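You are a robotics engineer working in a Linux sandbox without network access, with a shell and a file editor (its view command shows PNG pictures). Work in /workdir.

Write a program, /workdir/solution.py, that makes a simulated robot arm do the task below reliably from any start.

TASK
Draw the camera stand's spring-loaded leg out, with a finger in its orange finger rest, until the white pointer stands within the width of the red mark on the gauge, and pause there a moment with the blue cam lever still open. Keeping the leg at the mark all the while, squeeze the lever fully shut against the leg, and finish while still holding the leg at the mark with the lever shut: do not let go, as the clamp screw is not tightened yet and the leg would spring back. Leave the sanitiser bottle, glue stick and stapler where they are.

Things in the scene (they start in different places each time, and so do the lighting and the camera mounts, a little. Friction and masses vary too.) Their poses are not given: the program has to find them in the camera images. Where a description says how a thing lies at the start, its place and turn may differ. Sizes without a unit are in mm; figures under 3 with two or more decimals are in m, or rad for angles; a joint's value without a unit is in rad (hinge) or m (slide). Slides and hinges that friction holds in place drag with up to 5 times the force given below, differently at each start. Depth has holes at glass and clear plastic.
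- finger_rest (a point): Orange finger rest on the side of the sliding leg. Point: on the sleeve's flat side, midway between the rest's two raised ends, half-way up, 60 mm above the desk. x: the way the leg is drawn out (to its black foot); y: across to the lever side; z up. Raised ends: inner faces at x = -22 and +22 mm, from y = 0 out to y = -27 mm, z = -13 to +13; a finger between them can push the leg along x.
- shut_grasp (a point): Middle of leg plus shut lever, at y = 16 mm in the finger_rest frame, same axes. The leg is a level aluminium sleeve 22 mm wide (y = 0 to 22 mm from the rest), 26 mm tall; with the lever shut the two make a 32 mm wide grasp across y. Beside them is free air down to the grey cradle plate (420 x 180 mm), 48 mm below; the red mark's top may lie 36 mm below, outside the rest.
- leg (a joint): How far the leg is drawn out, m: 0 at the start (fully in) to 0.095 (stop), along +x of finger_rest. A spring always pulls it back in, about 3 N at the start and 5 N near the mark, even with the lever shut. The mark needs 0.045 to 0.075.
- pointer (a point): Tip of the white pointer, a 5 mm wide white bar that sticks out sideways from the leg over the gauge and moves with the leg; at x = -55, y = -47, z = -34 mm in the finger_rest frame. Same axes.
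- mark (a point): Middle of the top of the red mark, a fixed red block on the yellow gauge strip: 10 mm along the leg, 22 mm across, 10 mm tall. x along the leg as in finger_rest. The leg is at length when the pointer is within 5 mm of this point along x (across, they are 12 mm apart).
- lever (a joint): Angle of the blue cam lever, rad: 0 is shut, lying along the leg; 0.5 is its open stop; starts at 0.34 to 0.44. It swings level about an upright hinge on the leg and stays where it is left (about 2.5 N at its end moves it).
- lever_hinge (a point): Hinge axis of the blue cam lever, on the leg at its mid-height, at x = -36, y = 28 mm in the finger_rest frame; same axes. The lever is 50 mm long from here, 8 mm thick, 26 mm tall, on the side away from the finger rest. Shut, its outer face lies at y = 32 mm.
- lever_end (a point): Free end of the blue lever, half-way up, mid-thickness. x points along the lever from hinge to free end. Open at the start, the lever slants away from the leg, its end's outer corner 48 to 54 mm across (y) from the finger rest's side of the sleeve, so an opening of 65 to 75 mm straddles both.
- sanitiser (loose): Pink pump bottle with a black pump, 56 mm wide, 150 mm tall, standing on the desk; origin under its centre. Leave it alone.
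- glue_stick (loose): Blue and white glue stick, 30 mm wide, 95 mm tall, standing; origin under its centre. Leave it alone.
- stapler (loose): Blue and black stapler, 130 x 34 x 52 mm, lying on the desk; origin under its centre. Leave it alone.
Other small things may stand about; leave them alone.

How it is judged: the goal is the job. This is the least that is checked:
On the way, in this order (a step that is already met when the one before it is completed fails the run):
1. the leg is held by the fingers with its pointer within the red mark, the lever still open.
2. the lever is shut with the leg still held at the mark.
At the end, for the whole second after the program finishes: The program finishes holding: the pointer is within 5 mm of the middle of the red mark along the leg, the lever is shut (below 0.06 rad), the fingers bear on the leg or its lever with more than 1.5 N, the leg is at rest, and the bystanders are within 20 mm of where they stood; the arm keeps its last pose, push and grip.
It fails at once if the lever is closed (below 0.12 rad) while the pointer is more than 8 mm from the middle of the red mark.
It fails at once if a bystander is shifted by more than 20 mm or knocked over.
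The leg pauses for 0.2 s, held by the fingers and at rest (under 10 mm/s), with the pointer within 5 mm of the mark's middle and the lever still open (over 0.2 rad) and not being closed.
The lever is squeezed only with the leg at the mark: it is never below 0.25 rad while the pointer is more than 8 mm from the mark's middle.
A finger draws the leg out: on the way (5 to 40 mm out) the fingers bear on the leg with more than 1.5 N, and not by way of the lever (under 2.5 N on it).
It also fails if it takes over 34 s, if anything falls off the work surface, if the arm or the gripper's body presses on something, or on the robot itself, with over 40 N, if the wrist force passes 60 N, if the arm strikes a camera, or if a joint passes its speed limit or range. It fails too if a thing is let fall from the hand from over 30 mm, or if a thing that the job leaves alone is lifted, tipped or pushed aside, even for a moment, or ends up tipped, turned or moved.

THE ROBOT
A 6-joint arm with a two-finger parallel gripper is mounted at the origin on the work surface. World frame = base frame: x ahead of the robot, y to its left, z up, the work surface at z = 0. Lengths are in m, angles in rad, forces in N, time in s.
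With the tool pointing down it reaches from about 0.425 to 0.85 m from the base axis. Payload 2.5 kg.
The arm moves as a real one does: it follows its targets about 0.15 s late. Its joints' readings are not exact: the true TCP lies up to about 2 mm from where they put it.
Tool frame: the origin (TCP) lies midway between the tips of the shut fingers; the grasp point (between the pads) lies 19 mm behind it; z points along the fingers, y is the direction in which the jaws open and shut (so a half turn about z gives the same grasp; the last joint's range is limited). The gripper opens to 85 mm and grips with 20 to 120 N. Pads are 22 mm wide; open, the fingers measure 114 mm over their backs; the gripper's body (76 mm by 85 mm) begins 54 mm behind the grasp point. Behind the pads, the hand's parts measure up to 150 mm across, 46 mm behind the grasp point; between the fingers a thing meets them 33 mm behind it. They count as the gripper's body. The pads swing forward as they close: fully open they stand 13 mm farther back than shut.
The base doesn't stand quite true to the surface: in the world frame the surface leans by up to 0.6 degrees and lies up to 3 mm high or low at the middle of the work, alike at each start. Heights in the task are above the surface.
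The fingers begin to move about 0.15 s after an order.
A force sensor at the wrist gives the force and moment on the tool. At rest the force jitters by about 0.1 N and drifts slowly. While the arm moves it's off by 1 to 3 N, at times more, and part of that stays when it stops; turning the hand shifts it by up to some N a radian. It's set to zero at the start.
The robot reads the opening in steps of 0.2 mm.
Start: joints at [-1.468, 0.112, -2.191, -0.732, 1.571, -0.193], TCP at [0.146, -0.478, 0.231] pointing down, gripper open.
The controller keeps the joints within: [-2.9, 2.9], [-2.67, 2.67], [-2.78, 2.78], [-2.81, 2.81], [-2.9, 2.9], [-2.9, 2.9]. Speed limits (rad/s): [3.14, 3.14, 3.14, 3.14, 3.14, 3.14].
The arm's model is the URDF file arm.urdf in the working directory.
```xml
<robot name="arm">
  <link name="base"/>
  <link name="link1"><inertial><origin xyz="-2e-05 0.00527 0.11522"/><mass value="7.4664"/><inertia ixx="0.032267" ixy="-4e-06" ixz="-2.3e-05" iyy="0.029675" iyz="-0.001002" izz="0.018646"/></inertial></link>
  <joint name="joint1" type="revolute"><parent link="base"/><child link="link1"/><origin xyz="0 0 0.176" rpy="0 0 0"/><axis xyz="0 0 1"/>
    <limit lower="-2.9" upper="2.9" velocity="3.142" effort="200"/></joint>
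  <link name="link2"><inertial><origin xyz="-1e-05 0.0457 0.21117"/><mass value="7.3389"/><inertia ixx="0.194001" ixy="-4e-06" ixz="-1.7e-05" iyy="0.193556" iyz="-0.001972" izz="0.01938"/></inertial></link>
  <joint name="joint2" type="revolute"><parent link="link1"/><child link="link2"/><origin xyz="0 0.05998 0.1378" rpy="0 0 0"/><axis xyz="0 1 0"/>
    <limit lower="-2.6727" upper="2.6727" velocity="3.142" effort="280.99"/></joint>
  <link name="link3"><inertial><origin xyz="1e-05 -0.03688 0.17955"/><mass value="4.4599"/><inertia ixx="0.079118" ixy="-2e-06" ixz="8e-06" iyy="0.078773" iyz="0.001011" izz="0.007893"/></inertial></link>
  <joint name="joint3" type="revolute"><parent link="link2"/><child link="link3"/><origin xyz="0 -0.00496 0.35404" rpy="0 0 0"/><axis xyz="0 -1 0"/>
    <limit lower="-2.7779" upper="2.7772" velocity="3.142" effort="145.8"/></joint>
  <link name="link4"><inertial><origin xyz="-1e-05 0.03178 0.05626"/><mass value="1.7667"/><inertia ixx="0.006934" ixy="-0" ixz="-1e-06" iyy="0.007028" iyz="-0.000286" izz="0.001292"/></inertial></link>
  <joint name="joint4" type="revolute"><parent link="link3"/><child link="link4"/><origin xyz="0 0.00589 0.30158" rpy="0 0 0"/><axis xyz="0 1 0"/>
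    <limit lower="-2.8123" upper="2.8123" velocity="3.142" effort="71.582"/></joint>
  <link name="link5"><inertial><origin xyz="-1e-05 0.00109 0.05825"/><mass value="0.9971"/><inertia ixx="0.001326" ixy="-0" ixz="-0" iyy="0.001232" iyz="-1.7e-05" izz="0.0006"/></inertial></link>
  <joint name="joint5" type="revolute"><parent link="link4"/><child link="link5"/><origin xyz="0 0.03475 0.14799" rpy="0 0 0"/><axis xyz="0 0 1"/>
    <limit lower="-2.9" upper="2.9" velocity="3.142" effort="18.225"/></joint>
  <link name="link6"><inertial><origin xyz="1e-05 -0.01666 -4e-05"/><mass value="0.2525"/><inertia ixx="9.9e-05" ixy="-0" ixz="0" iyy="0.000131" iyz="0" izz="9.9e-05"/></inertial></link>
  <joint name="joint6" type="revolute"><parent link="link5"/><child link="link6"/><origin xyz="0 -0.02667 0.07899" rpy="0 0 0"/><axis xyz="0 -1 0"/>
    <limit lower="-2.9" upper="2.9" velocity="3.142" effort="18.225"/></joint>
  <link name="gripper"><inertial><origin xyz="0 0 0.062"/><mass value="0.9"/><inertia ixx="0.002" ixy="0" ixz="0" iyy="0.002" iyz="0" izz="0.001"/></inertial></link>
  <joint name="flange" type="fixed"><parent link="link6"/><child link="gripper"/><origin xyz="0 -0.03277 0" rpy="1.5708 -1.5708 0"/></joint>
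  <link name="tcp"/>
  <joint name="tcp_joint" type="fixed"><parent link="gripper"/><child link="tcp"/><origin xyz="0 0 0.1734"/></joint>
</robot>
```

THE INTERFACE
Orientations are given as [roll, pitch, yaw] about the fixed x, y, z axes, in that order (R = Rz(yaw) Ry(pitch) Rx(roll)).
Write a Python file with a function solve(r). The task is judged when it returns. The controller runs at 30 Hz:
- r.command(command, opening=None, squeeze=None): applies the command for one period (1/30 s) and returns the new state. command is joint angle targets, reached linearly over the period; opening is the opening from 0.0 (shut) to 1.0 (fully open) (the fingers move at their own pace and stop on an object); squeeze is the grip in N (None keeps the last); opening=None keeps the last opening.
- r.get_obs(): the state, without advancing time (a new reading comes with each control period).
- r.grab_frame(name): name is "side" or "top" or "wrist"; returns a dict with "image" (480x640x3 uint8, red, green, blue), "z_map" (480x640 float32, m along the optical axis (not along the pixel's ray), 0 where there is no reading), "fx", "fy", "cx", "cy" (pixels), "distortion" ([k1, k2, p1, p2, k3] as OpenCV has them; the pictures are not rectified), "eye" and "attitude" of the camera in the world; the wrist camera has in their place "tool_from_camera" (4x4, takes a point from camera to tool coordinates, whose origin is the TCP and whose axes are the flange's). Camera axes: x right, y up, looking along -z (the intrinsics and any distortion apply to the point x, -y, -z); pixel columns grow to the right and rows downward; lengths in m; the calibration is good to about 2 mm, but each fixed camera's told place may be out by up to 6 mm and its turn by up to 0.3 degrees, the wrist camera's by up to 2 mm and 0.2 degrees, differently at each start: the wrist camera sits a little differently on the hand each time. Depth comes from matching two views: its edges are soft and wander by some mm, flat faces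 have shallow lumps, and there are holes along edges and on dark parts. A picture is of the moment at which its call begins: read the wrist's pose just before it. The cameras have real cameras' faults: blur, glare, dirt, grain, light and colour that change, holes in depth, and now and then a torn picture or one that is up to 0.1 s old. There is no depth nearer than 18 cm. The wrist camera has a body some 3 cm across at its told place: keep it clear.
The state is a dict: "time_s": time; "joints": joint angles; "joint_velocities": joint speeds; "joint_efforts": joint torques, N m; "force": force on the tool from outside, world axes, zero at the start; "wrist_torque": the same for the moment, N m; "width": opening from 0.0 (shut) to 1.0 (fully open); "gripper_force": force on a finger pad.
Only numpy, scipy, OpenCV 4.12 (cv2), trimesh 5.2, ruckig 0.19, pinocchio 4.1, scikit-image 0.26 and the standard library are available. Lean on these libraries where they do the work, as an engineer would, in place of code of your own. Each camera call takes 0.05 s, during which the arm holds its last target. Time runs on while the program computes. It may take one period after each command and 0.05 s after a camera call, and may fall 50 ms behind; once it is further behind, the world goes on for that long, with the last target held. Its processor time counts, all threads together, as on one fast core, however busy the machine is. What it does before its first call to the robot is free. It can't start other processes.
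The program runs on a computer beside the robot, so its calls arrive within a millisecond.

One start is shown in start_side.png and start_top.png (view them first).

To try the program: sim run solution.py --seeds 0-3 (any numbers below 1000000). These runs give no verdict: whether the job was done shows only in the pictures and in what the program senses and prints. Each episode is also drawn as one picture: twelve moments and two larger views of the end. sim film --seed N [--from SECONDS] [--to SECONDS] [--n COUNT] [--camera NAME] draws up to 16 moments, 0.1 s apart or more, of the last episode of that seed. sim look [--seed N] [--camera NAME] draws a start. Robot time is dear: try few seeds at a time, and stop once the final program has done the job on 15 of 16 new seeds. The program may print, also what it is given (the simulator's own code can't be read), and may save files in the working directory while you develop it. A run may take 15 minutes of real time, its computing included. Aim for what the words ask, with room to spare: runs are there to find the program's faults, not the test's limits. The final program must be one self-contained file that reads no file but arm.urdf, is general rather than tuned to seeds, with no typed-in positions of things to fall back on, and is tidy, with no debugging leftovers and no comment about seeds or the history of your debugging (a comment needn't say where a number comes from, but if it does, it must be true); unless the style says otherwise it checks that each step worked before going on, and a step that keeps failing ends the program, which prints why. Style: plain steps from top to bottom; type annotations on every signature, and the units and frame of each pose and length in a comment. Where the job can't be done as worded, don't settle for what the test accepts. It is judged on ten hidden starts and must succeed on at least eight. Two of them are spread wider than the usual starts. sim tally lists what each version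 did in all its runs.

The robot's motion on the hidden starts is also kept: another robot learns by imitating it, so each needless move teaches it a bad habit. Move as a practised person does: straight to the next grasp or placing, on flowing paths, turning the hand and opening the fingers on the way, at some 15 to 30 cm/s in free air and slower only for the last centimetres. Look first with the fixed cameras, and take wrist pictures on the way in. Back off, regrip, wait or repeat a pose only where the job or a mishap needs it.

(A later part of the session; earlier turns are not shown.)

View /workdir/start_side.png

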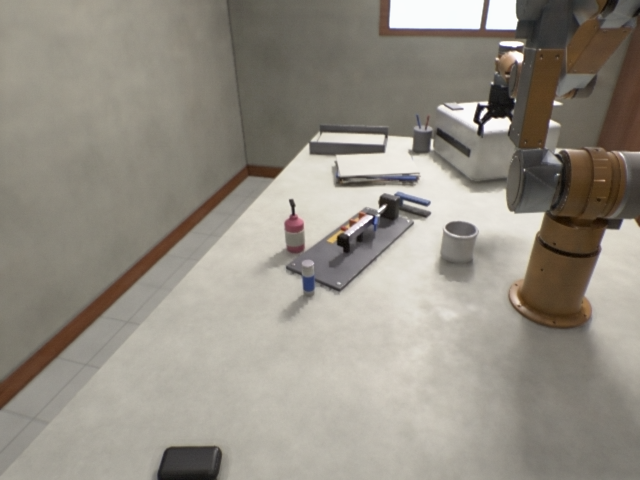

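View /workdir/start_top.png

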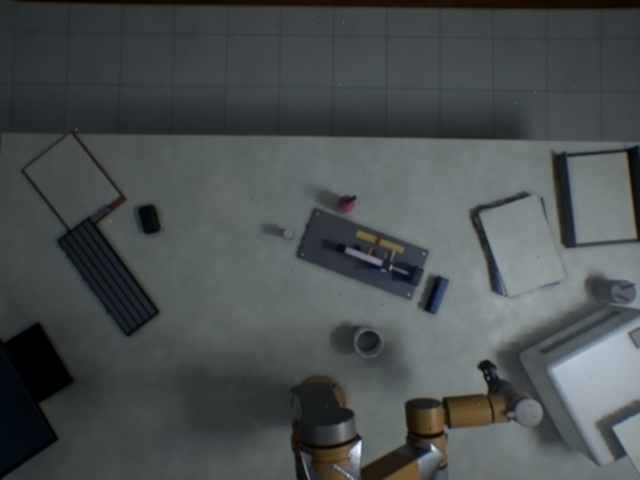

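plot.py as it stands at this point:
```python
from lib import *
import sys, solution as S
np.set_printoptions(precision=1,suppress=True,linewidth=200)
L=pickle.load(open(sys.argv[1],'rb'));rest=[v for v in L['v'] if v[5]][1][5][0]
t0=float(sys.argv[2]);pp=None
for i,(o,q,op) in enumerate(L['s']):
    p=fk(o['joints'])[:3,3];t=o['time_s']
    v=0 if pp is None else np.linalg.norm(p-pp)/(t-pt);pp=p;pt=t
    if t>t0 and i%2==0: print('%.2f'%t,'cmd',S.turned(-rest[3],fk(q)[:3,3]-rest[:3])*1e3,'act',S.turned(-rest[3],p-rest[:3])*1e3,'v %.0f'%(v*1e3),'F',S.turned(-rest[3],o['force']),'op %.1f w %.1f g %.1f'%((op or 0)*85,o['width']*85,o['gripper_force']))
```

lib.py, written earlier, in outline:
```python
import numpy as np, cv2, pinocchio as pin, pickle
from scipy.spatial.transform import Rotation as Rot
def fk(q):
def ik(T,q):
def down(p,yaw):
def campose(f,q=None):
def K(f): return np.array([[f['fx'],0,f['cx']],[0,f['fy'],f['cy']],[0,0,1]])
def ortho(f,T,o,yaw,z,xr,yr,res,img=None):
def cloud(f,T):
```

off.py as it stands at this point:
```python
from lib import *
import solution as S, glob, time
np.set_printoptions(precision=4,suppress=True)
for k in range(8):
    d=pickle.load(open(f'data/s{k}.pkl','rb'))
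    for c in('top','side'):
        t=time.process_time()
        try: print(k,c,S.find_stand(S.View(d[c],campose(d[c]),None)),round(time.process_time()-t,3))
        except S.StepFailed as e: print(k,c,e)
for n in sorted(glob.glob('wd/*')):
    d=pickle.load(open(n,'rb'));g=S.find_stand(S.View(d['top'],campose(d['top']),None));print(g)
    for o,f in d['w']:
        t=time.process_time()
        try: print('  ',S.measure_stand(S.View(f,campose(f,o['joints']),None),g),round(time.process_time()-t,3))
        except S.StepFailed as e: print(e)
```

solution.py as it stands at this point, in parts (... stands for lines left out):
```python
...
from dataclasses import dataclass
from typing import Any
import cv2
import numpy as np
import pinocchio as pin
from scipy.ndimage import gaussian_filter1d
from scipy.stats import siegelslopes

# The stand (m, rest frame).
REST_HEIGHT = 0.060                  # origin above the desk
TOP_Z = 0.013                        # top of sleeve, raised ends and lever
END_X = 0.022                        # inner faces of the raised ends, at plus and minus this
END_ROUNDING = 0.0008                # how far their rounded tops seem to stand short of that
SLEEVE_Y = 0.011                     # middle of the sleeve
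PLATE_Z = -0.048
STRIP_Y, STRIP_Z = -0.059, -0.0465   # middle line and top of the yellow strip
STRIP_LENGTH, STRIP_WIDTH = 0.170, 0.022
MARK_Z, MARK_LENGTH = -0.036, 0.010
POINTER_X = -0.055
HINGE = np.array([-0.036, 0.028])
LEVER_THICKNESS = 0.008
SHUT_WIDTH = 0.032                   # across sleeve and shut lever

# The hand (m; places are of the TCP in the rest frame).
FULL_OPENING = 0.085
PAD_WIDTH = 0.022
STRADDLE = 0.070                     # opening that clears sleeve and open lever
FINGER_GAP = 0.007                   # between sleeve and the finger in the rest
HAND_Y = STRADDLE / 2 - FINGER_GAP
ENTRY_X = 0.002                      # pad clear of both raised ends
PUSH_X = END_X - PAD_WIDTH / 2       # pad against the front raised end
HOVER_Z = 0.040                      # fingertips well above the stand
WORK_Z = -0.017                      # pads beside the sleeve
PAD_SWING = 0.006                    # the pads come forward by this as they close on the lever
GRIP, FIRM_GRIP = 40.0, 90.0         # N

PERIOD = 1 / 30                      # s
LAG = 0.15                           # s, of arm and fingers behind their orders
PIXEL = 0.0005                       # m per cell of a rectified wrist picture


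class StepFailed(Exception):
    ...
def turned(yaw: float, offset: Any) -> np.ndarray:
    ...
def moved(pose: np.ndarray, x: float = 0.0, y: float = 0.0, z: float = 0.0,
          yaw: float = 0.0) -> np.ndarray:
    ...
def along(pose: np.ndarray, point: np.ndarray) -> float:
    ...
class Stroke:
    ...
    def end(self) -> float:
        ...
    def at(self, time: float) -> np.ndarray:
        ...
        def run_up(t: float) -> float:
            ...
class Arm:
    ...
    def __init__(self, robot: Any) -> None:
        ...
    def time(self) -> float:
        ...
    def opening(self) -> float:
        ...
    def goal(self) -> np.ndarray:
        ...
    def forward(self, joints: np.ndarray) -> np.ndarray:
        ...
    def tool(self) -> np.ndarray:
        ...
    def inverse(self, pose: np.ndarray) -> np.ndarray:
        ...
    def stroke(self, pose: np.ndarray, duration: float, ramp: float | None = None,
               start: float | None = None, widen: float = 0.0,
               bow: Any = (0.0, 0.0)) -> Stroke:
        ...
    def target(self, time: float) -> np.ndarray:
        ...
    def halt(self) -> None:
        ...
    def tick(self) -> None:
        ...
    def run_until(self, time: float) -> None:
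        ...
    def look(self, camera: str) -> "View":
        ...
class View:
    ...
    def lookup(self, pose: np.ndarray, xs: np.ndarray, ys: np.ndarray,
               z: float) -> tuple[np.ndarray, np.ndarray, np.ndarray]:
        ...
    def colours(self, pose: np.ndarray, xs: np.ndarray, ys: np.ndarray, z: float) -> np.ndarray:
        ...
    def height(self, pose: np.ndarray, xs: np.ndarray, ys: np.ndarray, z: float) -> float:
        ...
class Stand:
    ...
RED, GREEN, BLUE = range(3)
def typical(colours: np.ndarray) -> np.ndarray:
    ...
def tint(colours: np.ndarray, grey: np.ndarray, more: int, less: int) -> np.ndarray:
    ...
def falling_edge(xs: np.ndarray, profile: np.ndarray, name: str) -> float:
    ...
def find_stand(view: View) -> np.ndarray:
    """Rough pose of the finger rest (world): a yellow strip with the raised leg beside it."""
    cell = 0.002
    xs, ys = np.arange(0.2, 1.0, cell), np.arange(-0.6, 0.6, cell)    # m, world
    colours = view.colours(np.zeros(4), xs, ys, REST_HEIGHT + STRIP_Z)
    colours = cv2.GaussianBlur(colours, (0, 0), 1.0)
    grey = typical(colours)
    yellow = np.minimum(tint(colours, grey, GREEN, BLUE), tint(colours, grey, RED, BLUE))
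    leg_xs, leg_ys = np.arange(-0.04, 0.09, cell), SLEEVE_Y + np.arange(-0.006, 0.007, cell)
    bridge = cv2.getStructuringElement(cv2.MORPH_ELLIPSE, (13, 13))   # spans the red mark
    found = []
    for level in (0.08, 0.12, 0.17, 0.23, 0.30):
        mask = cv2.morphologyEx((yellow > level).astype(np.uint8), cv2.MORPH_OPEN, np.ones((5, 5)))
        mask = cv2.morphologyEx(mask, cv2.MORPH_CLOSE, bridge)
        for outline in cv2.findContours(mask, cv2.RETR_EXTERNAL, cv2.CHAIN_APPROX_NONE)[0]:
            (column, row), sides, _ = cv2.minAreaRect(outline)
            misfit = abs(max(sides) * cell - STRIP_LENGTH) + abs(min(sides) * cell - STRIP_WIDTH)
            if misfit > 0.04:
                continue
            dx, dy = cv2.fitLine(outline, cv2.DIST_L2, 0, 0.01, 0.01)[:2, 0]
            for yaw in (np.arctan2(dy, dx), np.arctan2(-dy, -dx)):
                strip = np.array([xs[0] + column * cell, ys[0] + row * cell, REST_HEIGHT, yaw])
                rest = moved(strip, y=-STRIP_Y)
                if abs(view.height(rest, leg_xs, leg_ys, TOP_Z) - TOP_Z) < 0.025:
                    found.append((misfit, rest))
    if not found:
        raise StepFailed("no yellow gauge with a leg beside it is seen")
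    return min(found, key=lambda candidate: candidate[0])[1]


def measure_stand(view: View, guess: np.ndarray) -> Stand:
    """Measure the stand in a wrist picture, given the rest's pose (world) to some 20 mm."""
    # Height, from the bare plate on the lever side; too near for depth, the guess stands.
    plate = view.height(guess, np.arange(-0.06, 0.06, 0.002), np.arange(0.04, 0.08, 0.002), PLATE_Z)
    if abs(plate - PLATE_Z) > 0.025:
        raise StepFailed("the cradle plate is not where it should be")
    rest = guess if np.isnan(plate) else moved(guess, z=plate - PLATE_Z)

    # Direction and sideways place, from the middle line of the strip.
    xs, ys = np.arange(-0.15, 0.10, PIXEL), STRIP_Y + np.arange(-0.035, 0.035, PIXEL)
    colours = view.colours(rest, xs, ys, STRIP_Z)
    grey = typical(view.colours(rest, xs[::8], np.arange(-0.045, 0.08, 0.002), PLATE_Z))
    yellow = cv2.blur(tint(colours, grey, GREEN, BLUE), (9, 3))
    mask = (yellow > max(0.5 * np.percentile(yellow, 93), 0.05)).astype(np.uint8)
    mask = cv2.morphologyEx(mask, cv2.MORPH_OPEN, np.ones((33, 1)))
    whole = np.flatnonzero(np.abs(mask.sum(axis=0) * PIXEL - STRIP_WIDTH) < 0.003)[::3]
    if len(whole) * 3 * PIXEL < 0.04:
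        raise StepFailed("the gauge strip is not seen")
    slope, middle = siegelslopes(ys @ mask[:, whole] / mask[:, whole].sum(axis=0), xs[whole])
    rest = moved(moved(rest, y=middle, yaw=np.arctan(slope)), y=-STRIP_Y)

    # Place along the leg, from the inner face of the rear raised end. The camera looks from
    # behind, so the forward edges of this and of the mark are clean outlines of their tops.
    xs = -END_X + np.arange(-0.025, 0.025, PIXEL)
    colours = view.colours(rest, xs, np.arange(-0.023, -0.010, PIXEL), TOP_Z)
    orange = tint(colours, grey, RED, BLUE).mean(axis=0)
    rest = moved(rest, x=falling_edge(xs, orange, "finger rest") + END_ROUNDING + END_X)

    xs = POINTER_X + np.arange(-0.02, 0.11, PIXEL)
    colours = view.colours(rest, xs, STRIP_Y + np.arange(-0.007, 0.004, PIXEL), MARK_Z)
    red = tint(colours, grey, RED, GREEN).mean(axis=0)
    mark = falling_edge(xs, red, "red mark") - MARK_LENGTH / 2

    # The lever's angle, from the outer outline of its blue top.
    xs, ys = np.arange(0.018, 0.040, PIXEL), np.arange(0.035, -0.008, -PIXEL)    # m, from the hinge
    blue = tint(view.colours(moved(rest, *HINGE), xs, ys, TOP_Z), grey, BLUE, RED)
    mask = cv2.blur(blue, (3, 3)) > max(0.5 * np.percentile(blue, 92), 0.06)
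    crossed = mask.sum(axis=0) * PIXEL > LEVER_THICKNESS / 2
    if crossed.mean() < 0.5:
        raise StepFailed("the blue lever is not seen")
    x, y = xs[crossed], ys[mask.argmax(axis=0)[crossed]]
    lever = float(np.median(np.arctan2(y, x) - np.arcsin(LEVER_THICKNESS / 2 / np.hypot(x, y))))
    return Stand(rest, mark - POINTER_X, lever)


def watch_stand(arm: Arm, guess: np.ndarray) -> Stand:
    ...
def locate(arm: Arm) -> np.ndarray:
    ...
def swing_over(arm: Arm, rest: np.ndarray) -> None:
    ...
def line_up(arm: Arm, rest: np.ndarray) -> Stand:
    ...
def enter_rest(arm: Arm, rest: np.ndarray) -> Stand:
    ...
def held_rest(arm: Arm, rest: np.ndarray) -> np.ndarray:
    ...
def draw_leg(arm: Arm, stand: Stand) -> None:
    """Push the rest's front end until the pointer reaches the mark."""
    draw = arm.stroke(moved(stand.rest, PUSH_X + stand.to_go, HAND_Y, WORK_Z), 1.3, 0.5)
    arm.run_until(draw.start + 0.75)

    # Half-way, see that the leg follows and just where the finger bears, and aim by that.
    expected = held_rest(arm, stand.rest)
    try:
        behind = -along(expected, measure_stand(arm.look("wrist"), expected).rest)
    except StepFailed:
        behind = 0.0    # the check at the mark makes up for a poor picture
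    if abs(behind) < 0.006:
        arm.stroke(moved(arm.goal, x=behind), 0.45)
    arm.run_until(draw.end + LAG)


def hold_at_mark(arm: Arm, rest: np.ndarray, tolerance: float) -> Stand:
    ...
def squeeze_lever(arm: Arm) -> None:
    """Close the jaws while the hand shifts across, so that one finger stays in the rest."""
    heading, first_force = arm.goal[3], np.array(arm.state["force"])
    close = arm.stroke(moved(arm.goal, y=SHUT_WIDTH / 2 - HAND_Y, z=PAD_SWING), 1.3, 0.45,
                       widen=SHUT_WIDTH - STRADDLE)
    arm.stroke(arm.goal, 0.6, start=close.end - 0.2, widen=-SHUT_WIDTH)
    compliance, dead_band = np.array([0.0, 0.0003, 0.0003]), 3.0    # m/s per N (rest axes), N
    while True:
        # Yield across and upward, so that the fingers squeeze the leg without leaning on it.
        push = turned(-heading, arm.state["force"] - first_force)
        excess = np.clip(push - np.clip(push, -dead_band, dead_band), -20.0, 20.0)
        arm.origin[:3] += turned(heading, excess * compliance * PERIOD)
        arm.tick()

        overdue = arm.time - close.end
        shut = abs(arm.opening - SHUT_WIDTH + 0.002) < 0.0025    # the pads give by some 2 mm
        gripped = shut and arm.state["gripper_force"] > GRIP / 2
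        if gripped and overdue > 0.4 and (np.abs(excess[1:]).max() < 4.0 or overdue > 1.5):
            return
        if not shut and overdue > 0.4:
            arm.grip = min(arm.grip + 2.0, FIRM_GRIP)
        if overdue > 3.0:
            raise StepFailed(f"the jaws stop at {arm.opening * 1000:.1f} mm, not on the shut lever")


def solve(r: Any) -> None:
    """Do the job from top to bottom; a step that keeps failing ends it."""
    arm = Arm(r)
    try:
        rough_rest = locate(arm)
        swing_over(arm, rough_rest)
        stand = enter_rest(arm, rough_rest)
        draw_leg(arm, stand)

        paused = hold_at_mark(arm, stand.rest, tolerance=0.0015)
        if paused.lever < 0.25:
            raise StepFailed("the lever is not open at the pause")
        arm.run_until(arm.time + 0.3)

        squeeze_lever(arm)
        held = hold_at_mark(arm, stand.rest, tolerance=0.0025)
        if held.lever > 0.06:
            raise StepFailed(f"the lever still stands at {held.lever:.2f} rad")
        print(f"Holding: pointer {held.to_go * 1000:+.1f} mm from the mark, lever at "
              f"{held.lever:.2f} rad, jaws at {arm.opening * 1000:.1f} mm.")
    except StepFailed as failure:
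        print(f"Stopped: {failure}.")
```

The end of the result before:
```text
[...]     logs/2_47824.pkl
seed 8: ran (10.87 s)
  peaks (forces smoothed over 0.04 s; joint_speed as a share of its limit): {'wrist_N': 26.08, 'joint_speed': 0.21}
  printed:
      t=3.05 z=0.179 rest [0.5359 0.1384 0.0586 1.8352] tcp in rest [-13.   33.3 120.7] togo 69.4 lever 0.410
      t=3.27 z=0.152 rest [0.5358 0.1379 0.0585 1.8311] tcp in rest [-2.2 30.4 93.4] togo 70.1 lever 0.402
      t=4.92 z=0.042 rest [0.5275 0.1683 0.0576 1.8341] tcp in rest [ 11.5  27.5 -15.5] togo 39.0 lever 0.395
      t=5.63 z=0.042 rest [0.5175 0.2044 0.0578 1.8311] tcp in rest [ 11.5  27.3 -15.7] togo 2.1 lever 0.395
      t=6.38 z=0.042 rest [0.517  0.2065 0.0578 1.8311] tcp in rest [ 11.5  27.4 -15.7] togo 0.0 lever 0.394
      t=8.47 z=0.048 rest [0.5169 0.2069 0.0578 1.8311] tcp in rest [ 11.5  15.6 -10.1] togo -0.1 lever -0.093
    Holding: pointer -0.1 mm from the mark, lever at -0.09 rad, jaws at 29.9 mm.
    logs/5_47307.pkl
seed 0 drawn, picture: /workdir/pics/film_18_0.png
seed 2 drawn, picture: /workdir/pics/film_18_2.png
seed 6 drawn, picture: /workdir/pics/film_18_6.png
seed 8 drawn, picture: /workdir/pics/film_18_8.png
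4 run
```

```bash
cd /workdir; python3 plot.py logs/2_*.pkl 3.5 | head -62; echo; python3 plot.py logs/5_*.pkl 6.9 | head -26
```

```text
3.52 cmd [ 2.  28.   8.9] act [ 2.4 27.9 23.4] v 99 F [-1.5 -2.5 -0.4] op 70.0 w 70.1 g 0.0
3.58 cmd [ 2. 28.  2.] act [ 2.4 28.  16.4] v 106 F [-1.4 -1.7  0.4] op 70.0 w 70.1 g 0.0
3.65 cmd [ 2.  28.  -4.6] act [ 2.5 28.3  9.2] v 108 F [-1.3 -1.5 -0.2] op 70.0 w 70.1 g 0.0
3.72 cmd [  2.3  28.  -10.1] act [ 2.5 28.4  2.2] v 102 F [-1.  -1.5 -0.3] op 70.0 w 70.1 g 0.0
3.78 cmd [  3.1  28.  -14. ] act [ 2.5 28.3 -4.1] v 93 F [-0.9 -1.4 -0.1] op 70.0 w 70.1 g 0.0
3.85 cmd [  4.6  28.  -16.2] act [ 2.5 28.4 -9.6] v 77 F [-0.9 -1.6 -0.8] op 70.0 w 70.1 g 0.0
3.92 cmd [  6.6  28.  -16.9] act [  3.   28.5 -13.4] v 52 F [-1.  -1.9 -0.6] op 70.0 w 70.1 g 0.0
3.98 cmd [  9.1  28.  -17. ] act [  4.5  28.3 -15.6] v 36 F [-1.1 -1.8 -0.7] op 70.0 w 70.1 g 0.0
4.05 cmd [ 12.2  28.  -17. ] act [  6.5  28.  -16.3] v 33 F [-1.3 -1.8 -0.2] op 70.0 w 70.1 g 0.0
4.12 cmd [ 15.8  28.  -17. ] act [  9.1  27.8 -16.4] v 41 F [-1.3 -1.8 -0.1] op 70.0 w 70.1 g 0.0
4.18 cmd [ 20.1  28.  -17. ] act [ 11.2  27.7 -16.3] v 20 F [-5.2 -1.4 -0.1] op 70.0 w 70.1 g 2.0
4.25 cmd [ 25.2  28.  -17. ] act [ 14.   27.7 -16.3] v 52 F [-5.5  0.1  1.3] op 70.0 w 70.1 g 2.0
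4.32 cmd [ 31.1  28.  -17. ] act [ 18.7  27.7 -16.3] v 72 F [-5.5  1.2  2.2] op 70.0 w 70.1 g 2.1
4.38 cmd [ 37.3  28.  -17. ] act [ 23.8  27.7 -16.3] v 79 F [-5.5  1.5  1.9] op 70.0 w 70.1 g 2.2
4.45 cmd [ 43.4  28.  -17. ] act [ 29.5  27.7 -16.4] v 87 F [-5.2  1.8  1.3] op 70.0 w 70.1 g 2.3
4.52 cmd [ 49.6  28.  -17. ] act [ 35.5  27.6 -16.4] v 90 F [-6.5  2.3  1.8] op 70.0 w 70.1 g 2.4
4.58 cmd [ 55.8  28.  -17. ] act [ 41.6  27.6 -16.4] v 92 F [-6.4  2.2  2.3] op 70.0 w 70.1 g 2.5
4.70 cmd [ 66.6  28.  -17. ] act [ 52.2  27.7 -16.4] v 91 F [-5.6  2.2  2.3] op 70.0 w 70.1 g 2.5
4.77 cmd [ 72.3  28.  -17. ] act [ 56.9  27.6 -16.4] v 69 F [-8.1  2.2  2.4] op 70.0 w 70.1 g 2.7
4.83 cmd [ 77.3  28.  -17. ] act [ 63.6  27.6 -16.4] v 109 F [-6.4  1.8  1.9] op 70.0 w 70.1 g 2.8
4.90 cmd [ 81.1  28.  -17. ] act [ 69.9  27.6 -16.4] v 87 F [-5.8  2.5  2.1] op 70.0 w 70.1 g 2.7
4.97 cmd [ 83.7  28.  -17. ] act [ 74.9  27.6 -16.4] v 72 F [-6.4  2.2  2.5] op 70.0 w 70.1 g 2.8
5.03 cmd [ 85.  28. -17.] act [ 78.9  27.7 -16.4] v 56 F [-6.2  2.4  2.8] op 70.0 w 70.1 g 2.7
5.10 cmd [ 85.4  28.  -17. ] act [ 81.6  27.7 -16.4] v 36 F [-6.4  2.3  2.5] op 70.0 w 70.1 g 2.7
5.17 cmd [ 85.5  28.  -17. ] act [ 83.2  27.7 -16.4] v 20 F [-6.2  2.8  2.6] op 70.0 w 70.1 g 2.7
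5.23 cmd [ 85.5  28.  -17. ] act [ 83.9  27.7 -16.4] v 8 F [-6.3  2.3  2.1] op 70.0 w 70.1 g 2.6
5.30 cmd [ 85.5  28.  -17. ] act [ 84.2  27.7 -16.4] v 3 F [-6.4  2.6  2.6] op 70.0 w 70.1 g 2.6
5.42 cmd [ 85.5  28.  -17. ] act [ 84.3  27.7 -16.4] v 1 F [-6.6  3.   2.7] op 70.0 w 70.1 g 2.6
5.48 cmd [ 85.5  28.  -17. ] act [ 84.3  27.7 -16.4] v 0 F [-6.5  2.7  2.8] op 70.0 w 70.1 g 2.6
5.55 cmd [ 85.5  28.  -17. ] act [ 84.3  27.7 -16.4] v 0 F [-6.4  2.9  2.8] op 70.0 w 70.1 g 2.6
5.62 cmd [ 85.5  28.  -17. ] act [ 84.3  27.7 -16.4] v 0 F [-6.3  2.7  2.9] op 70.0 w 70.1 g 2.6
5.68 cmd [ 85.5  28.  -17. ] act [ 84.3  27.7 -16.4] v 0 F [-6.6  2.9  2.8] op 70.0 w 70.1 g 2.6
5.75 cmd [ 85.5  28.  -17. ] act [ 84.3  27.7 -16.4] v 1 F [-6.5  2.9  2.7] op 69.9 w 70.1 g 2.6
5.82 cmd [ 85.5  27.9 -16.9] act [ 84.3  27.7 -16.4] v 0 F [-6.5  3.1  2.8] op 69.6 w 70.1 g 2.6
5.88 cmd [ 85.5  27.6 -16.8] act [ 84.3  27.6 -16.4] v 1 F [-6.5  2.4  2.3] op 68.7 w 69.9 g 2.6
5.95 cmd [ 85.5  27.1 -16.5] act [ 84.3  27.5 -16.3] v 4 F [-6.1  2.   2.4] op 67.1 w 69.6 g 2.6
6.02 cmd [ 85.5  26.4 -16.2] act [ 84.3  27.  -16.1] v 8 F [-6.5  1.   2.3] op 64.9 w 68.8 g 2.5
6.08 cmd [ 85.5  25.5 -15.8] act [ 84.3  26.3 -15.7] v 14 F [-6.4  0.2  3.2] op 62.2 w 67.4 g 2.4
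6.15 cmd [ 85.5  24.6 -15.3] act [ 84.3  25.3 -15.1] v 19 F [-5.8 -2.1  2. ] op 59.2 w 65.3 g 2.3
6.22 cmd [ 85.5  23.6 -14.8] act [ 84.3  24.1 -14.5] v 20 F [-5.5 -5.4  1.1] op 56.2 w 62.7 g 2.3
6.28 cmd [ 85.5  22.5 -14.4] act [ 84.4  22.9 -14. ] v 19 F [-5.8 -5.9  1.8] op 53.2 w 59.9 g 2.3
6.35 cmd [ 85.5  21.5 -13.9] act [ 84.4  22.3 -13.7] v 4 F [-5.6  1.   6.9] op 50.3 w 56.9 g 9.0
6.42 cmd [ 85.5  20.5 -13.4] act [ 84.6  21.1 -13. ] v 21 F [-5.1 -4.3  4.3] op 47.3 w 54.1 g 15.5
6.48 cmd [ 85.5  19.5 -12.9] act [ 84.3  19.7 -12.5] v 22 F [-5.8 -6.3  1.8] op 44.3 w 51.1 g 13.5
6.55 cmd [ 85.5  18.4 -12.4] act [ 84.4  18.6 -12. ] v 17 F [-6.4 -5.6  3.2] op 41.3 w 48.1 g 12.4
6.62 cmd [ 85.5  17.4 -12. ] act [ 84.4  17.6 -11.5] v 17 F [-6.2 -6.5  2.5] op 38.4 w 45.1 g 12.1
6.68 cmd [ 85.5  16.5 -11.6] act [ 84.4  16.6 -11.1] v 15 F [-6.1 -6.2  2.5] op 35.9 w 42.0 g 11.3
6.75 cmd [ 85.5  15.8 -11.3] act [ 84.4  15.8 -10.8] v 13 F [-5.6 -6.1  2.1] op 34.0 w 39.2 g 10.5
6.82 cmd [ 85.5  15.3 -11.1] act [ 84.4  15.  -10.5] v 10 F [-6.1 -5.5  2.3] op 32.7 w 36.5 g 9.5
6.88 cmd [ 85.5  15.  -11. ] act [ 84.5  14.6 -10.4] v 1 F [-6.   2.6  8.3] op 31.3 w 34.6 g 14.6
6.95 cmd [ 85.5  15.  -10.9] act [ 84.6  14.9 -10.4] v 6 F [-6.2 11.  16. ] op 28.1 w 33.3 g 20.3
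7.02 cmd [ 85.5  15.1 -10.6] act [ 84.7  15.2 -10.5] v 6 F [-6.4 19.1 23.2] op 22.8 w 32.0 g 25.9
7.08 cmd [ 85.5  15.4 -10.3] act [ 84.8  15.6 -10.5] v 7 F [-6.9 24.  26.3] op 16.0 w 29.9 g 39.8
7.15 cmd [85.5 15.8 -9.9] act [ 84.9  15.7 -10.4] v 1 F [-6.  19.4 20.7] op 9.2 w 29.9 g 39.9
7.22 cmd [85.5 16.  -9.6] act [ 84.9  15.7 -10.4] v 2 F [-5.7 13.1 14.6] op 3.9 w 29.9 g 39.6
7.28 cmd [85.5 16.1 -9.5] act [ 84.8  15.8 -10.4] v 2 F [-5.9  6.6  9. ] op 0.9 w 29.9 g 39.3
7.35 cmd [85.5 16.1 -9.4] act [ 84.8  15.8 -10.3] v 1 F [-5.6  2.3  4.6] op 0.0 w 29.9 g 39.2
7.47 cmd [85.5 16.1 -9.4] act [ 84.7  15.9 -10.3] v 0 F [-5.7 -1.   2.3] op 0.0 w 29.9 g 39.2
7.53 cmd [85.5 16.1 -9.4] act [ 84.7  15.9 -10.3] v 0 F [-5.9 -3.5 -0.2] op 0.0 w 29.9 g 39.2
7.60 cmd [85.5 16.1 -9.4] act [ 84.7  15.9 -10.3] v 1 F [-6.  -6.2 -3. ] op 0.0 w 29.9 g 39.3
7.67 cmd [85.5 16.1 -9.4] act [ 84.7  15.9 -10.3] v 0 F [-6.  -7.  -3.8] op 0.0 w 29.9 g 39.4
7.73 cmd [85.5 16.1 -9.4] act [ 84.7  15.9 -10.3] v 1 F [-5.9 -6.9 -3.5] op 0.0 w 29.9 g 39.4

6.93 cmd [ 83.7  27.6 -16.8] act [ 82.7  27.8 -16.4] v 0 F [-5.2  3.9  2.1] op 68.7 w 69.9 g 2.6
7.00 cmd [ 83.7  27.1 -16.5] act [ 82.7  27.6 -16.3] v 4 F [-4.9  3.9  2.9] op 67.1 w 69.6 g 2.6
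7.07 cmd [ 83.7  26.4 -16.2] act [ 82.7  27.1 -16.2] v 9 F [-4.9  3.   2.8] op 64.9 w 68.8 g 2.5
7.13 cmd [ 83.7  25.5 -15.8] act [ 82.7  26.3 -15.9] v 14 F [-4.4  1.3  3.3] op 62.2 w 67.4 g 2.3
7.20 cmd [ 83.7  24.6 -15.3] act [ 82.8  25.3 -15.5] v 17 F [-4.4 -1.3  2.8] op 59.2 w 65.3 g 2.4
7.27 cmd [ 83.7  23.6 -14.8] act [ 82.8  24.3 -15.2] v 16 F [-5.1 -3.4  1.8] op 56.2 w 62.7 g 2.5
7.33 cmd [ 83.7  22.5 -14.4] act [ 82.8  23.3 -14.8] v 16 F [-5.  -3.7  1.4] op 53.2 w 59.9 g 2.5
7.40 cmd [ 83.7  21.5 -13.9] act [ 83.   22.9 -14.5] v 14 F [-3.8  4.3  8.7] op 50.3 w 57.0 g 15.3
7.47 cmd [ 83.7  20.6 -13.4] act [ 82.9  21.6 -13.9] v 24 F [-4.  -3.   3.6] op 47.3 w 54.1 g 15.4
7.53 cmd [ 83.7  19.5 -12.9] act [ 82.9  20.4 -13.3] v 19 F [-4.6 -3.6  2.9] op 44.3 w 51.1 g 13.6
7.60 cmd [ 83.7  18.5 -12.4] act [ 82.9  19.3 -12.7] v 19 F [-4.2 -5.7  1.3] op 41.3 w 48.1 g 13.5
7.67 cmd [ 83.7  17.5 -12. ] act [ 82.9  18.3 -12.3] v 15 F [-4.5 -3.9  1.8] op 38.4 w 45.1 g 12.2
7.73 cmd [ 83.7  16.6 -11.6] act [ 82.9  17.3 -11.8] v 15 F [-4.3 -3.9  2. ] op 35.9 w 42.0 g 11.4
7.80 cmd [ 83.7  15.9 -11.3] act [ 82.9  16.4 -11.5] v 14 F [-4.4 -4.3  1.8] op 34.0 w 39.2 g 10.7
7.87 cmd [ 83.7  15.4 -11.1] act [ 82.9  15.6 -11.2] v 11 F [-4.7 -3.5  1.7] op 32.7 w 36.5 g 9.6
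7.93 cmd [ 83.7  15.1 -11. ] act [ 82.9  15.  -11. ] v 7 F [-4.7  0.2  4.8] op 31.3 w 34.6 g 13.3
8.00 cmd [ 83.7  15.  -10.9] act [ 83.   15.3 -11. ] v 4 F [-4.9  8.7 12.1] op 28.1 w 33.3 g 18.7
8.07 cmd [ 83.7  15.1 -10.7] act [ 83.   15.7 -11.1] v 6 F [-5.  14.5 17.4] op 22.8 w 32.0 g 23.4
8.13 cmd [ 83.7  15.3 -10.4] act [ 83.1  16.  -10.9] v 5 F [-5.  16.6 17.1] op 16.0 w 29.9 g 40.2
8.20 cmd [ 83.7  15.5 -10.2] act [ 83.1  16.  -10.9] v 1 F [-4.8 15.3 16.5] op 9.2 w 29.9 g 39.4
8.27 cmd [ 83.7  15.6 -10. ] act [ 83.1  16.1 -10.9] v 1 F [-4.8 11.  11.3] op 3.9 w 29.9 g 39.1
8.33 cmd [83.7 15.7 -9.9] act [ 83.1  16.1 -10.9] v 1 F [-4.8  8.5  8.4] op 0.9 w 29.9 g 39.0
8.40 cmd [83.7 15.7 -9.8] act [ 83.1  16.1 -10.9] v 1 F [-4.7  6.5  5.4] op 0.0 w 29.9 g 39.0
8.47 cmd [83.7 15.7 -9.8] act [ 83.1  16.1 -10.8] v 0 F [-4.7  5.5  4.1] op 0.0 w 29.9 g 39.0
8.58 cmd [83.7 15.7 -9.8] act [ 83.1  16.1 -10.8] v 0 F [-4.6  4.8  3.4] op 0.0 w 29.9 g 39.0
8.65 cmd [83.7 15.7 -9.8] act [ 83.1  16.1 -10.8] v 0 F [-4.5  4.8  3.3] op 0.0 w 29.9 g 39.0
```

```bash
cd /workdir; python3 - <<'E'
s=open('solution.py').read()
def rep(a,b):
    global s
    assert a in s,a
    s=s.replace(a,b)
rep("END_ROUNDING = 0.0008                # how far their rounded tops seem to stand short of that\n","")
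rep("END_ROUNDING","ROUNDING")
rep("LEVER_THICKNESS = 0.008\n","LEVER_THICKNESS = 0.008\nROUNDING = 0.0008                    # rounded top edges are seen this far inside their faces\n")
rep("ys[mask.argmax(axis=0)[crossed]]","ys[mask.argmax(axis=0)[crossed]] + ROUNDING")
rep("GRIP, FIRM","SHORTFALL = 0.001                    # the loaded arm stops about this far short of its target\nGRIP, FIRM")
rep("PUSH_X + stand.to_go, HAND_Y, WORK_Z), 1.3, 0.5)","PUSH_X + stand.to_go + SHORTFALL, HAND_Y, WORK_Z), 1.3, 0.5)")
rep("tolerance=0.0025","tolerance=0.003");rep("tolerance=0.0015","tolerance=0.002")
rep("arm.goal, 0.6, start=close.end - 0.2","arm.goal, 0.8, start=close.end - 0.2")
rep('''    compliance, dead_band = np.array([0.0, 0.0003, 0.0003]), 3.0    # m/s per N (rest axes), N
''','''    compliance = np.array([0.0, 0.0003, 0.00015])    # m/s per N, rest axes
''')
rep('''        push = turned(-heading''','''        dead_band = 12.0 if arm.time < close.end - 0.1 else 3.0    # N; sliding pads drag
        push = turned(-heading''')
rep("gripped and overdue > 0.4","gripped and overdue > 0.5");rep("not shut and overdue > 0.4","not shut and overdue > 0.6")
open('solution.py','w').write(s)
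E
cat > off2.py <<'E'
from lib import *
import solution as S, glob, sys
from scipy.ndimage import gaussian_filter1d as g1
def pointer(view,rest):
    xs=np.arange(-.065,-.045,.0001);p=view.colours(rest,xs,np.arange(-.042,-.025,.0005),-.032).mean((0,2));d=g1(p,5,order=1)
    a=xs[50:100][d[50:100].argmax()];b=xs[105:150][d[105:150].argmin()];return ((a+b)/2+.055)*1e3,(b-a)*1e3
if __name__=='__main__':
  rng=np.random.default_rng(0)
  def aug(f):
    im=f['image'].astype(np.float32)*rng.uniform(.45,1.35)*rng.uniform(.85,1.15,3)
    v,u=np.mgrid[:480,:640];im+=rng.uniform(0,70)*np.exp(-((u-rng.uniform(150,450))**2+(v-rng.uniform(0,300))**2)/2/rng.uniform(40,120)**2)[...,None]
    im=cv2.GaussianBlur(im,(0,0),rng.uniform(.3,1.5))+rng.normal(0,rng.uniform(0,5),im.shape)
    return dict(f,image=np.clip(im,0,255).astype(np.uint8))
  E=[];fails=[];T=[]
  for n in sorted(glob.glob('logs/*')):
    L=pickle.load(open(n,'rb'));out=[]
    for t,f,cam,tcp,g,_ in L['v']:
        v=S.View(f,cam,tcp)
        try: st=S.measure_stand(v,g)
        except S.StepFailed as e: print(n,t,e);continue
        out.append('%.1f/%.1f'%pointer(v,st.rest)+' L%.2f'%st.lever)
        for k in range(8):
            gg=S.moved(st.rest,*rng.uniform(-1,1,4)*([.018,.018,.003,.05] if tcp[2]>.1 else [.004,.003,.001,.01]))
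            try: s2=S.measure_stand(S.View(aug(f),cam,tcp),gg);E.append([*(s2.rest-st.rest),s2.to_go-st.to_go,s2.lever-st.lever])
            except S.StepFailed as e: fails.append((n,round(t,1),str(e)))
    print(n,out)
    f=L['top'];r0=L['v'][1][5][0]
    for k in range(10):
        try: T.append(S.find_stand(S.View(aug(f),campose(f),None))-r0)
        except S.StepFailed as e: fails.append((n,'top'))
  E=np.abs(E);print(len(E),np.percentile(E,[50,99,100],axis=0).round(4),fails);T=np.array(T);T[:,3]=(T[:,3]+np.pi)%(2*np.pi)-np.pi;print(np.abs(T).max(0))
  for r in(.36,.39,.425,.8,.85):
    print(r,[ik(down([r,0,z],-np.pi/2),[-.16,.79,-1.96,-1.19,1.57,1.41]).round(2) for z in(.04,.23)])
E
python3 off2.py
```

```text
logs/0_45869.pkl ['-0.7/5.6 L0.38', '-0.8/5.4 L0.37', '0.6/6.7 L0.35', '0.1/5.8 L0.36', '0.1/5.8 L-0.02']
logs/1_44110.pkl ['-0.5/5.3 L0.44', '-0.6/5.2 L0.44', '0.8/6.1 L0.42', '0.5/5.3 L0.43', '0.3/5.2 L-0.01']
logs/2_47824.pkl ['-0.2/5.5 L0.43', '-0.4/5.5 L0.43', '0.6/6.3 L0.42', '0.0/5.4 L0.43', '-0.0/5.3 L-0.01']
logs/3_45869.pkl ['-0.7/5.6 L0.38', '-0.7/5.4 L0.37', '0.6/6.6 L0.36', '0.2/5.8 L0.35', '0.2/5.8 L0.36', '0.0/5.8 L-0.01']
logs/4_45250.pkl ['0.2/5.1 L0.38', '-0.2/5.3 L0.38', '1.2/5.9 L0.36', '0.7/5.3 L0.38', '0.5/5.3 L-0.04']
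logs/5_47307.pkl ['0.2/5.6 L0.43', '-0.1/5.5 L0.42', '0.8/6.5 L0.42', '0.5/5.5 L0.42', '0.4/5.6 L0.42', '0.3/5.6 L-0.06']
256 [[0.0001 0.0001 0.0001 0.002  0.0001 0.0041]
 [0.0006 0.0005 0.0007 0.0098 0.0007 0.0339]
 [0.0014 0.0008 0.0009 0.017  0.001  0.0741]] [('logs/2_47824.pkl', 'top'), ('logs/3_45869.pkl', 'top'), ('logs/5_47307.pkl', 'top')]
[0.00871586 0.01130592 0.00442572 0.03126381]
0.36 [array([-0.27,  0.93, -2.79, -2.14,  1.57,  1.3 ]), array([-0.27, -0.34, -2.57, -0.66,  1.57,  1.3 ])]
0.39 [array([-0.25,  0.82, -2.69, -1.94,  1.57,  1.32]), array([-0.25, -0.22, -2.5 , -0.71,  1.57,  1.32])]
0.425 [array([-0.23,  0.77, -2.57, -1.77,  1.57,  1.34]), array([-0.23, -0.1 , -2.41, -0.74,  1.57,  1.34])]
0.8 [array([-0.12,  1.17, -1.04, -0.64,  1.57,  1.45]), array([-0.12,  0.89, -0.93, -0.25,  1.57,  1.45])]
0.85 [array([-0.11,  1.33, -0.67, -0.43,  1.57,  1.46]), array([-0.11,  1.1 , -0.5 , -0.03,  1.57,  1.46])]
```

```bash
cd /workdir; cat > off3.py <<'E'
from lib import *
import solution as S, glob
rng=np.random.default_rng(1)
def aug(f):
    im=f['image'].astype(np.float32)*rng.uniform(.45,1.35)*rng.uniform(.85,1.15,3)
    v,u=np.mgrid[:480,:640];im+=rng.uniform(0,70)*np.exp(-((u-rng.uniform(150,450))**2+(v-rng.uniform(0,300))**2)/2/rng.uniform(40,120)**2)[...,None]
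    im=cv2.GaussianBlur(im,(0,0),rng.uniform(.3,1.5))+rng.normal(0,rng.uniform(0,5),im.shape)
    return dict(f,image=np.clip(im,0,255).astype(np.uint8))
B=[];E=[]
for k in range(8):
    f=pickle.load(open(f'data/s{k}.pkl','rb'))['top'];r0=S.find_stand(S.View(f,campose(f),None))
    for i in range(40):
        g=aug(f)
        try: E.append(S.find_stand(S.View(g,campose(f),None))-r0)
        except S.StepFailed: B.append(g['image'][130:370,160:480,::-1])
print(len(B),np.abs(E).max(0))
if B: cv2.imwrite('t.png',np.hstack(B[::max(1,len(B)//6)][:6]))
E
python3 off3.py
```

View /workdir/t.png

```text
4 [0.00336029 0.0074193  0.         0.02509451]
```

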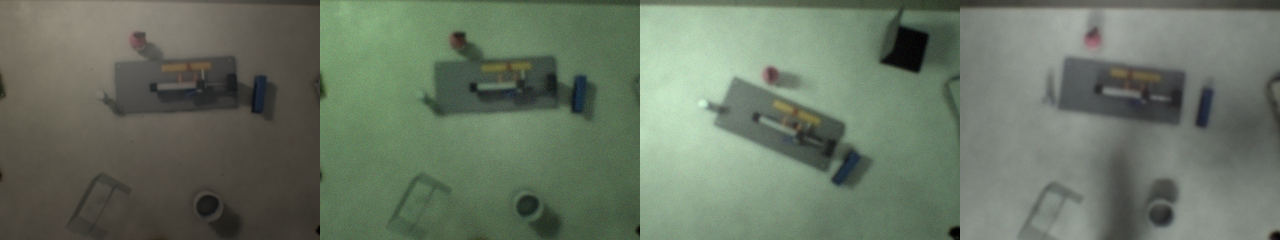

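```bash
cd /workdir; python3 - <<'E'
s=open('solution.py').read()
def rep(a,b):
    global s
    assert a in s,a
    s=s.replace(a,b)
rep("    yellow = np.minimum(tint(colours, grey, GREEN, BLUE), tint(colours, grey, RED, BLUE))\n","    warm = tint(colours, grey, RED, BLUE)    # the strip and the mark on it alike\n")
rep("    bridge = cv2.getStructuringElement(cv2.MORPH_ELLIPSE, (13, 13))   # spans the red mark\n","    disc = cv2.getStructuringElement(cv2.MORPH_ELLIPSE, (7, 7))    # wider than the raised ends\n")
rep("(0.08, 0.12, 0.17, 0.23, 0.30)","np.geomspace(0.05, 0.4, 10)")
rep('''(yellow > level).astype(np.uint8), cv2.MORPH_OPEN, np.ones((5, 5)))
        mask = cv2.morphologyEx(mask, cv2.MORPH_CLOSE, bridge)
''','''(warm > level).astype(np.uint8), cv2.MORPH_OPEN, disc)
''')
open('solution.py','w').write(s)
E
python3 off3.py; python3 off.py | head -16; python3 off2.py | tail -8 | head -3
```

```text
1 [0.00329822 0.00355273 0.         0.02456796]
0 top [0.5176 0.0328 0.06   1.9819] 0.035
0 side [0.5204 0.0289 0.06   1.9874] 0.03
1 top [ 0.633  -0.0876  0.06    1.6466] 0.029
1 side [ 0.628  -0.0769  0.06    1.5686] 0.028
2 top [0.4997 0.0148 0.06   1.1793] 0.026
2 side [0.4989 0.0166 0.06   1.1976] 0.026
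3 top [ 0.5888 -0.1185  0.06    1.1013] 0.027
3 side no yellow gauge with a leg beside it is seen
4 top [ 0.5766 -0.0272  0.06    1.1645] 0.025
4 side [ 0.5818 -0.0314  0.06    1.24  ] 0.023
5 top [0.6214 0.145  0.06   1.3565] 0.03
5 side [0.624  0.1399 0.06   1.3783] 0.035
6 top [0.4542 0.0801 0.06   1.3147] 0.035
6 side [0.4538 0.0834 0.06   1.2625] 0.024
7 top [ 0.6213 -0.0674  0.06    1.4503] 0.031
7 side [ 0.6282 -0.0589  0.06    1.4469] 0.029
 [0.0006 0.0005 0.0007 0.0098 0.0007 0.0339]
 [0.0014 0.0008 0.0009 0.017  0.001  0.0741]] []
[0.01267156 0.01202835 0.00442572 0.03960596]
```

```bash
cd /workdir; cat solution.py wrap.txt > dev.py; sim run dev.py --seeds 6,20,21,22,23
```

```text
seed 6: ran (9.92 s)
  peaks (forces smoothed over 0.04 s; joint_speed as a share of its limit): {'wrist_N': 25.37, 'joint_speed': 0.26}
  printed:
      t=2.75 z=0.175 rest [ 0.6272 -0.0654  0.0559  1.4486] tcp in rest [ -7.1  38.3 118.8] togo 73.6 lever 0.432
      t=2.97 z=0.148 rest [ 0.6268 -0.0659  0.0561  1.4428] tcp in rest [-0.4 32.8 92.3] togo 74.4 lever 0.425
      t=4.62 z=0.040 rest [ 0.6308 -0.0322  0.0563  1.4457] tcp in rest [ 11.4  27.2 -16.6] togo 40.1 lever 0.420
      t=5.33 z=0.040 rest [0.6358 0.008  0.0561 1.4428] tcp in rest [ 11.1  27.2 -16.4] togo -0.1 lever 0.430
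      t=7.52 z=0.046 rest [0.6359 0.0082 0.0565 1.4428] tcp in rest [ 11.3  15.4 -10.7] togo -0.4 lever -0.007
    Holding: pointer -0.4 mm from the mark, lever at -0.01 rad, jaws at 29.9 mm.
    logs/6_47824.pkl
seed 20: ran (9.92 s)
  peaks (forces smoothed over 0.04 s; joint_speed as a share of its limit): {'wrist_N': 8.71, 'joint_speed': 0.24}
  printed:
      t=2.78 z=0.176 rest [ 0.6002 -0.0135  0.0563  1.589 ] tcp in rest [-12.7  37.4 119.9] togo 56.0 lever 0.421
      t=3.00 z=0.149 rest [ 0.5997 -0.0139  0.0564  1.5814] tcp in rest [-5.3 33.  92.6] togo 56.5 lever 0.412
      t=4.65 z=0.040 rest [0.5988 0.0117 0.0565 1.5845] tcp in rest [ 11.5  27.1 -16.4] togo 31.1 lever 0.523
      t=5.33 z=0.040 rest [0.5984 0.0425 0.0566 1.5814] tcp in rest [ 11.4  27.1 -16.5] togo 0.5 lever 0.649
      t=7.52 z=0.045 rest [0.5984 0.0435 0.0564 1.5814] tcp in rest [ 11.3  15.5 -11.3] togo -0.4 lever -0.024
    Holding: pointer -0.4 mm from the mark, lever at -0.02 rad, jaws at 30.1 mm.
    logs/9_47344.pkl
seed 21: ran (10.02 s)
  peaks (forces smoothed over 0.04 s; joint_speed as a share of its limit): {'wrist_N': 24.52, 'joint_speed': 0.31}
  printed:
      t=2.72 z=0.176 rest [ 0.515  -0.0095  0.0559  1.177 ] tcp in rest [  2.9  22.  120.2] togo 63.1 lever 0.386
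      t=2.93 z=0.149 rest [ 0.5148 -0.01    0.0559  1.177 ] tcp in rest [11.4 24.2 92.8] togo 63.1 lever 0.380
      t=4.58 z=0.040 rest [0.5258 0.0164 0.056  1.1799] tcp in rest [ 12.4  27.  -16.4] togo 34.8 lever 0.366
      t=5.27 z=0.039 rest [0.5391 0.0489 0.0561 1.1819] tcp in rest [ 12.4  27.3 -16.9] togo -0.6 lever 0.369
      t=7.62 z=0.043 rest [0.5386 0.0481 0.0562 1.1852] tcp in rest [ 12.7  14.9 -13.4] togo 0.3 lever -0.059
    Holding: pointer +0.3 mm from the mark, lever at -0.06 rad, jaws at 30.3 mm.
    logs/7_47298.pkl
seed 22: ran (9.62 s)
  peaks (forces smoothed over 0.04 s; joint_speed as a share of its limit): {'wrist_N': 10.43, 'joint_speed': 0.23}
  printed:
      t=2.52 z=0.176 rest [ 0.6007 -0.1332  0.0549  1.715 ] tcp in rest [ -1.   38.  121.1] togo 57.5 lever 0.405
      t=2.73 z=0.150 rest [ 0.6004 -0.1336  0.055   1.7073] tcp in rest [ 3.4 30.  94.7] togo 58.1 lever 0.394
      t=4.38 z=0.038 rest [ 0.5965 -0.106   0.0547  1.7101] tcp in rest [ 10.6  27.4 -16.2] togo 31.1 lever 0.380
      t=5.07 z=0.038 rest [ 0.5921 -0.0754  0.0549  1.7073] tcp in rest [ 10.6  27.5 -16.6] togo 0.1 lever 0.383
      t=7.22 z=0.044 rest [ 0.592  -0.0745  0.0549  1.7104] tcp in rest [ 10.8  15.4 -11.3] togo -1.0 lever -0.031
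    Holding: pointer -1.0 mm from the mark, lever at -0.03 rad, jaws at 30.3 mm.
    logs/8_44569.pkl
seed 23: ran (10.22 s)
  peaks (forces smoothed over 0.04 s; joint_speed as a share of its limit): {'wrist_N': 14.01, 'joint_speed': 0.31}
  printed:
      t=2.78 z=0.177 rest [0.5085 0.0381 0.0575 1.1937] tcp in rest [-11.6  22.1 119.8] togo 63.7 lever 0.358
      t=3.00 z=0.150 rest [0.5083 0.0376 0.0574 1.1937] tcp in rest [-2.1 24.8 92.4] togo 64.0 lever 0.353
      t=4.65 z=0.041 rest [0.5193 0.0659 0.0573 1.1937] tcp in rest [ 11.2  26.9 -16.3] togo 33.9 lever 0.344
      t=5.33 z=0.041 rest [0.5315 0.0981 0.0575 1.1937] tcp in rest [ 11.2  26.7 -16.6] togo -0.0 lever 0.342
      t=7.82 z=0.045 rest [0.5316 0.0977 0.0574 1.1937] tcp in rest [ 11.2  15.4 -12.9] togo 0.3 lever -0.024
    Holding: pointer +0.3 mm from the mark, lever at -0.02 rad, jaws at 30.3 mm.
    logs/10_46379.pkl
seed 6 drawn, picture: /workdir/pics/film_23_6.png
seed 20 drawn, picture: /workdir/pics/film_23_20.png
seed 21 drawn, picture: /workdir/pics/film_23_21.png
seed 22 drawn, picture: /workdir/pics/film_23_22.png
seed 23 drawn, picture: /workdir/pics/film_23_23.png
5 run
```

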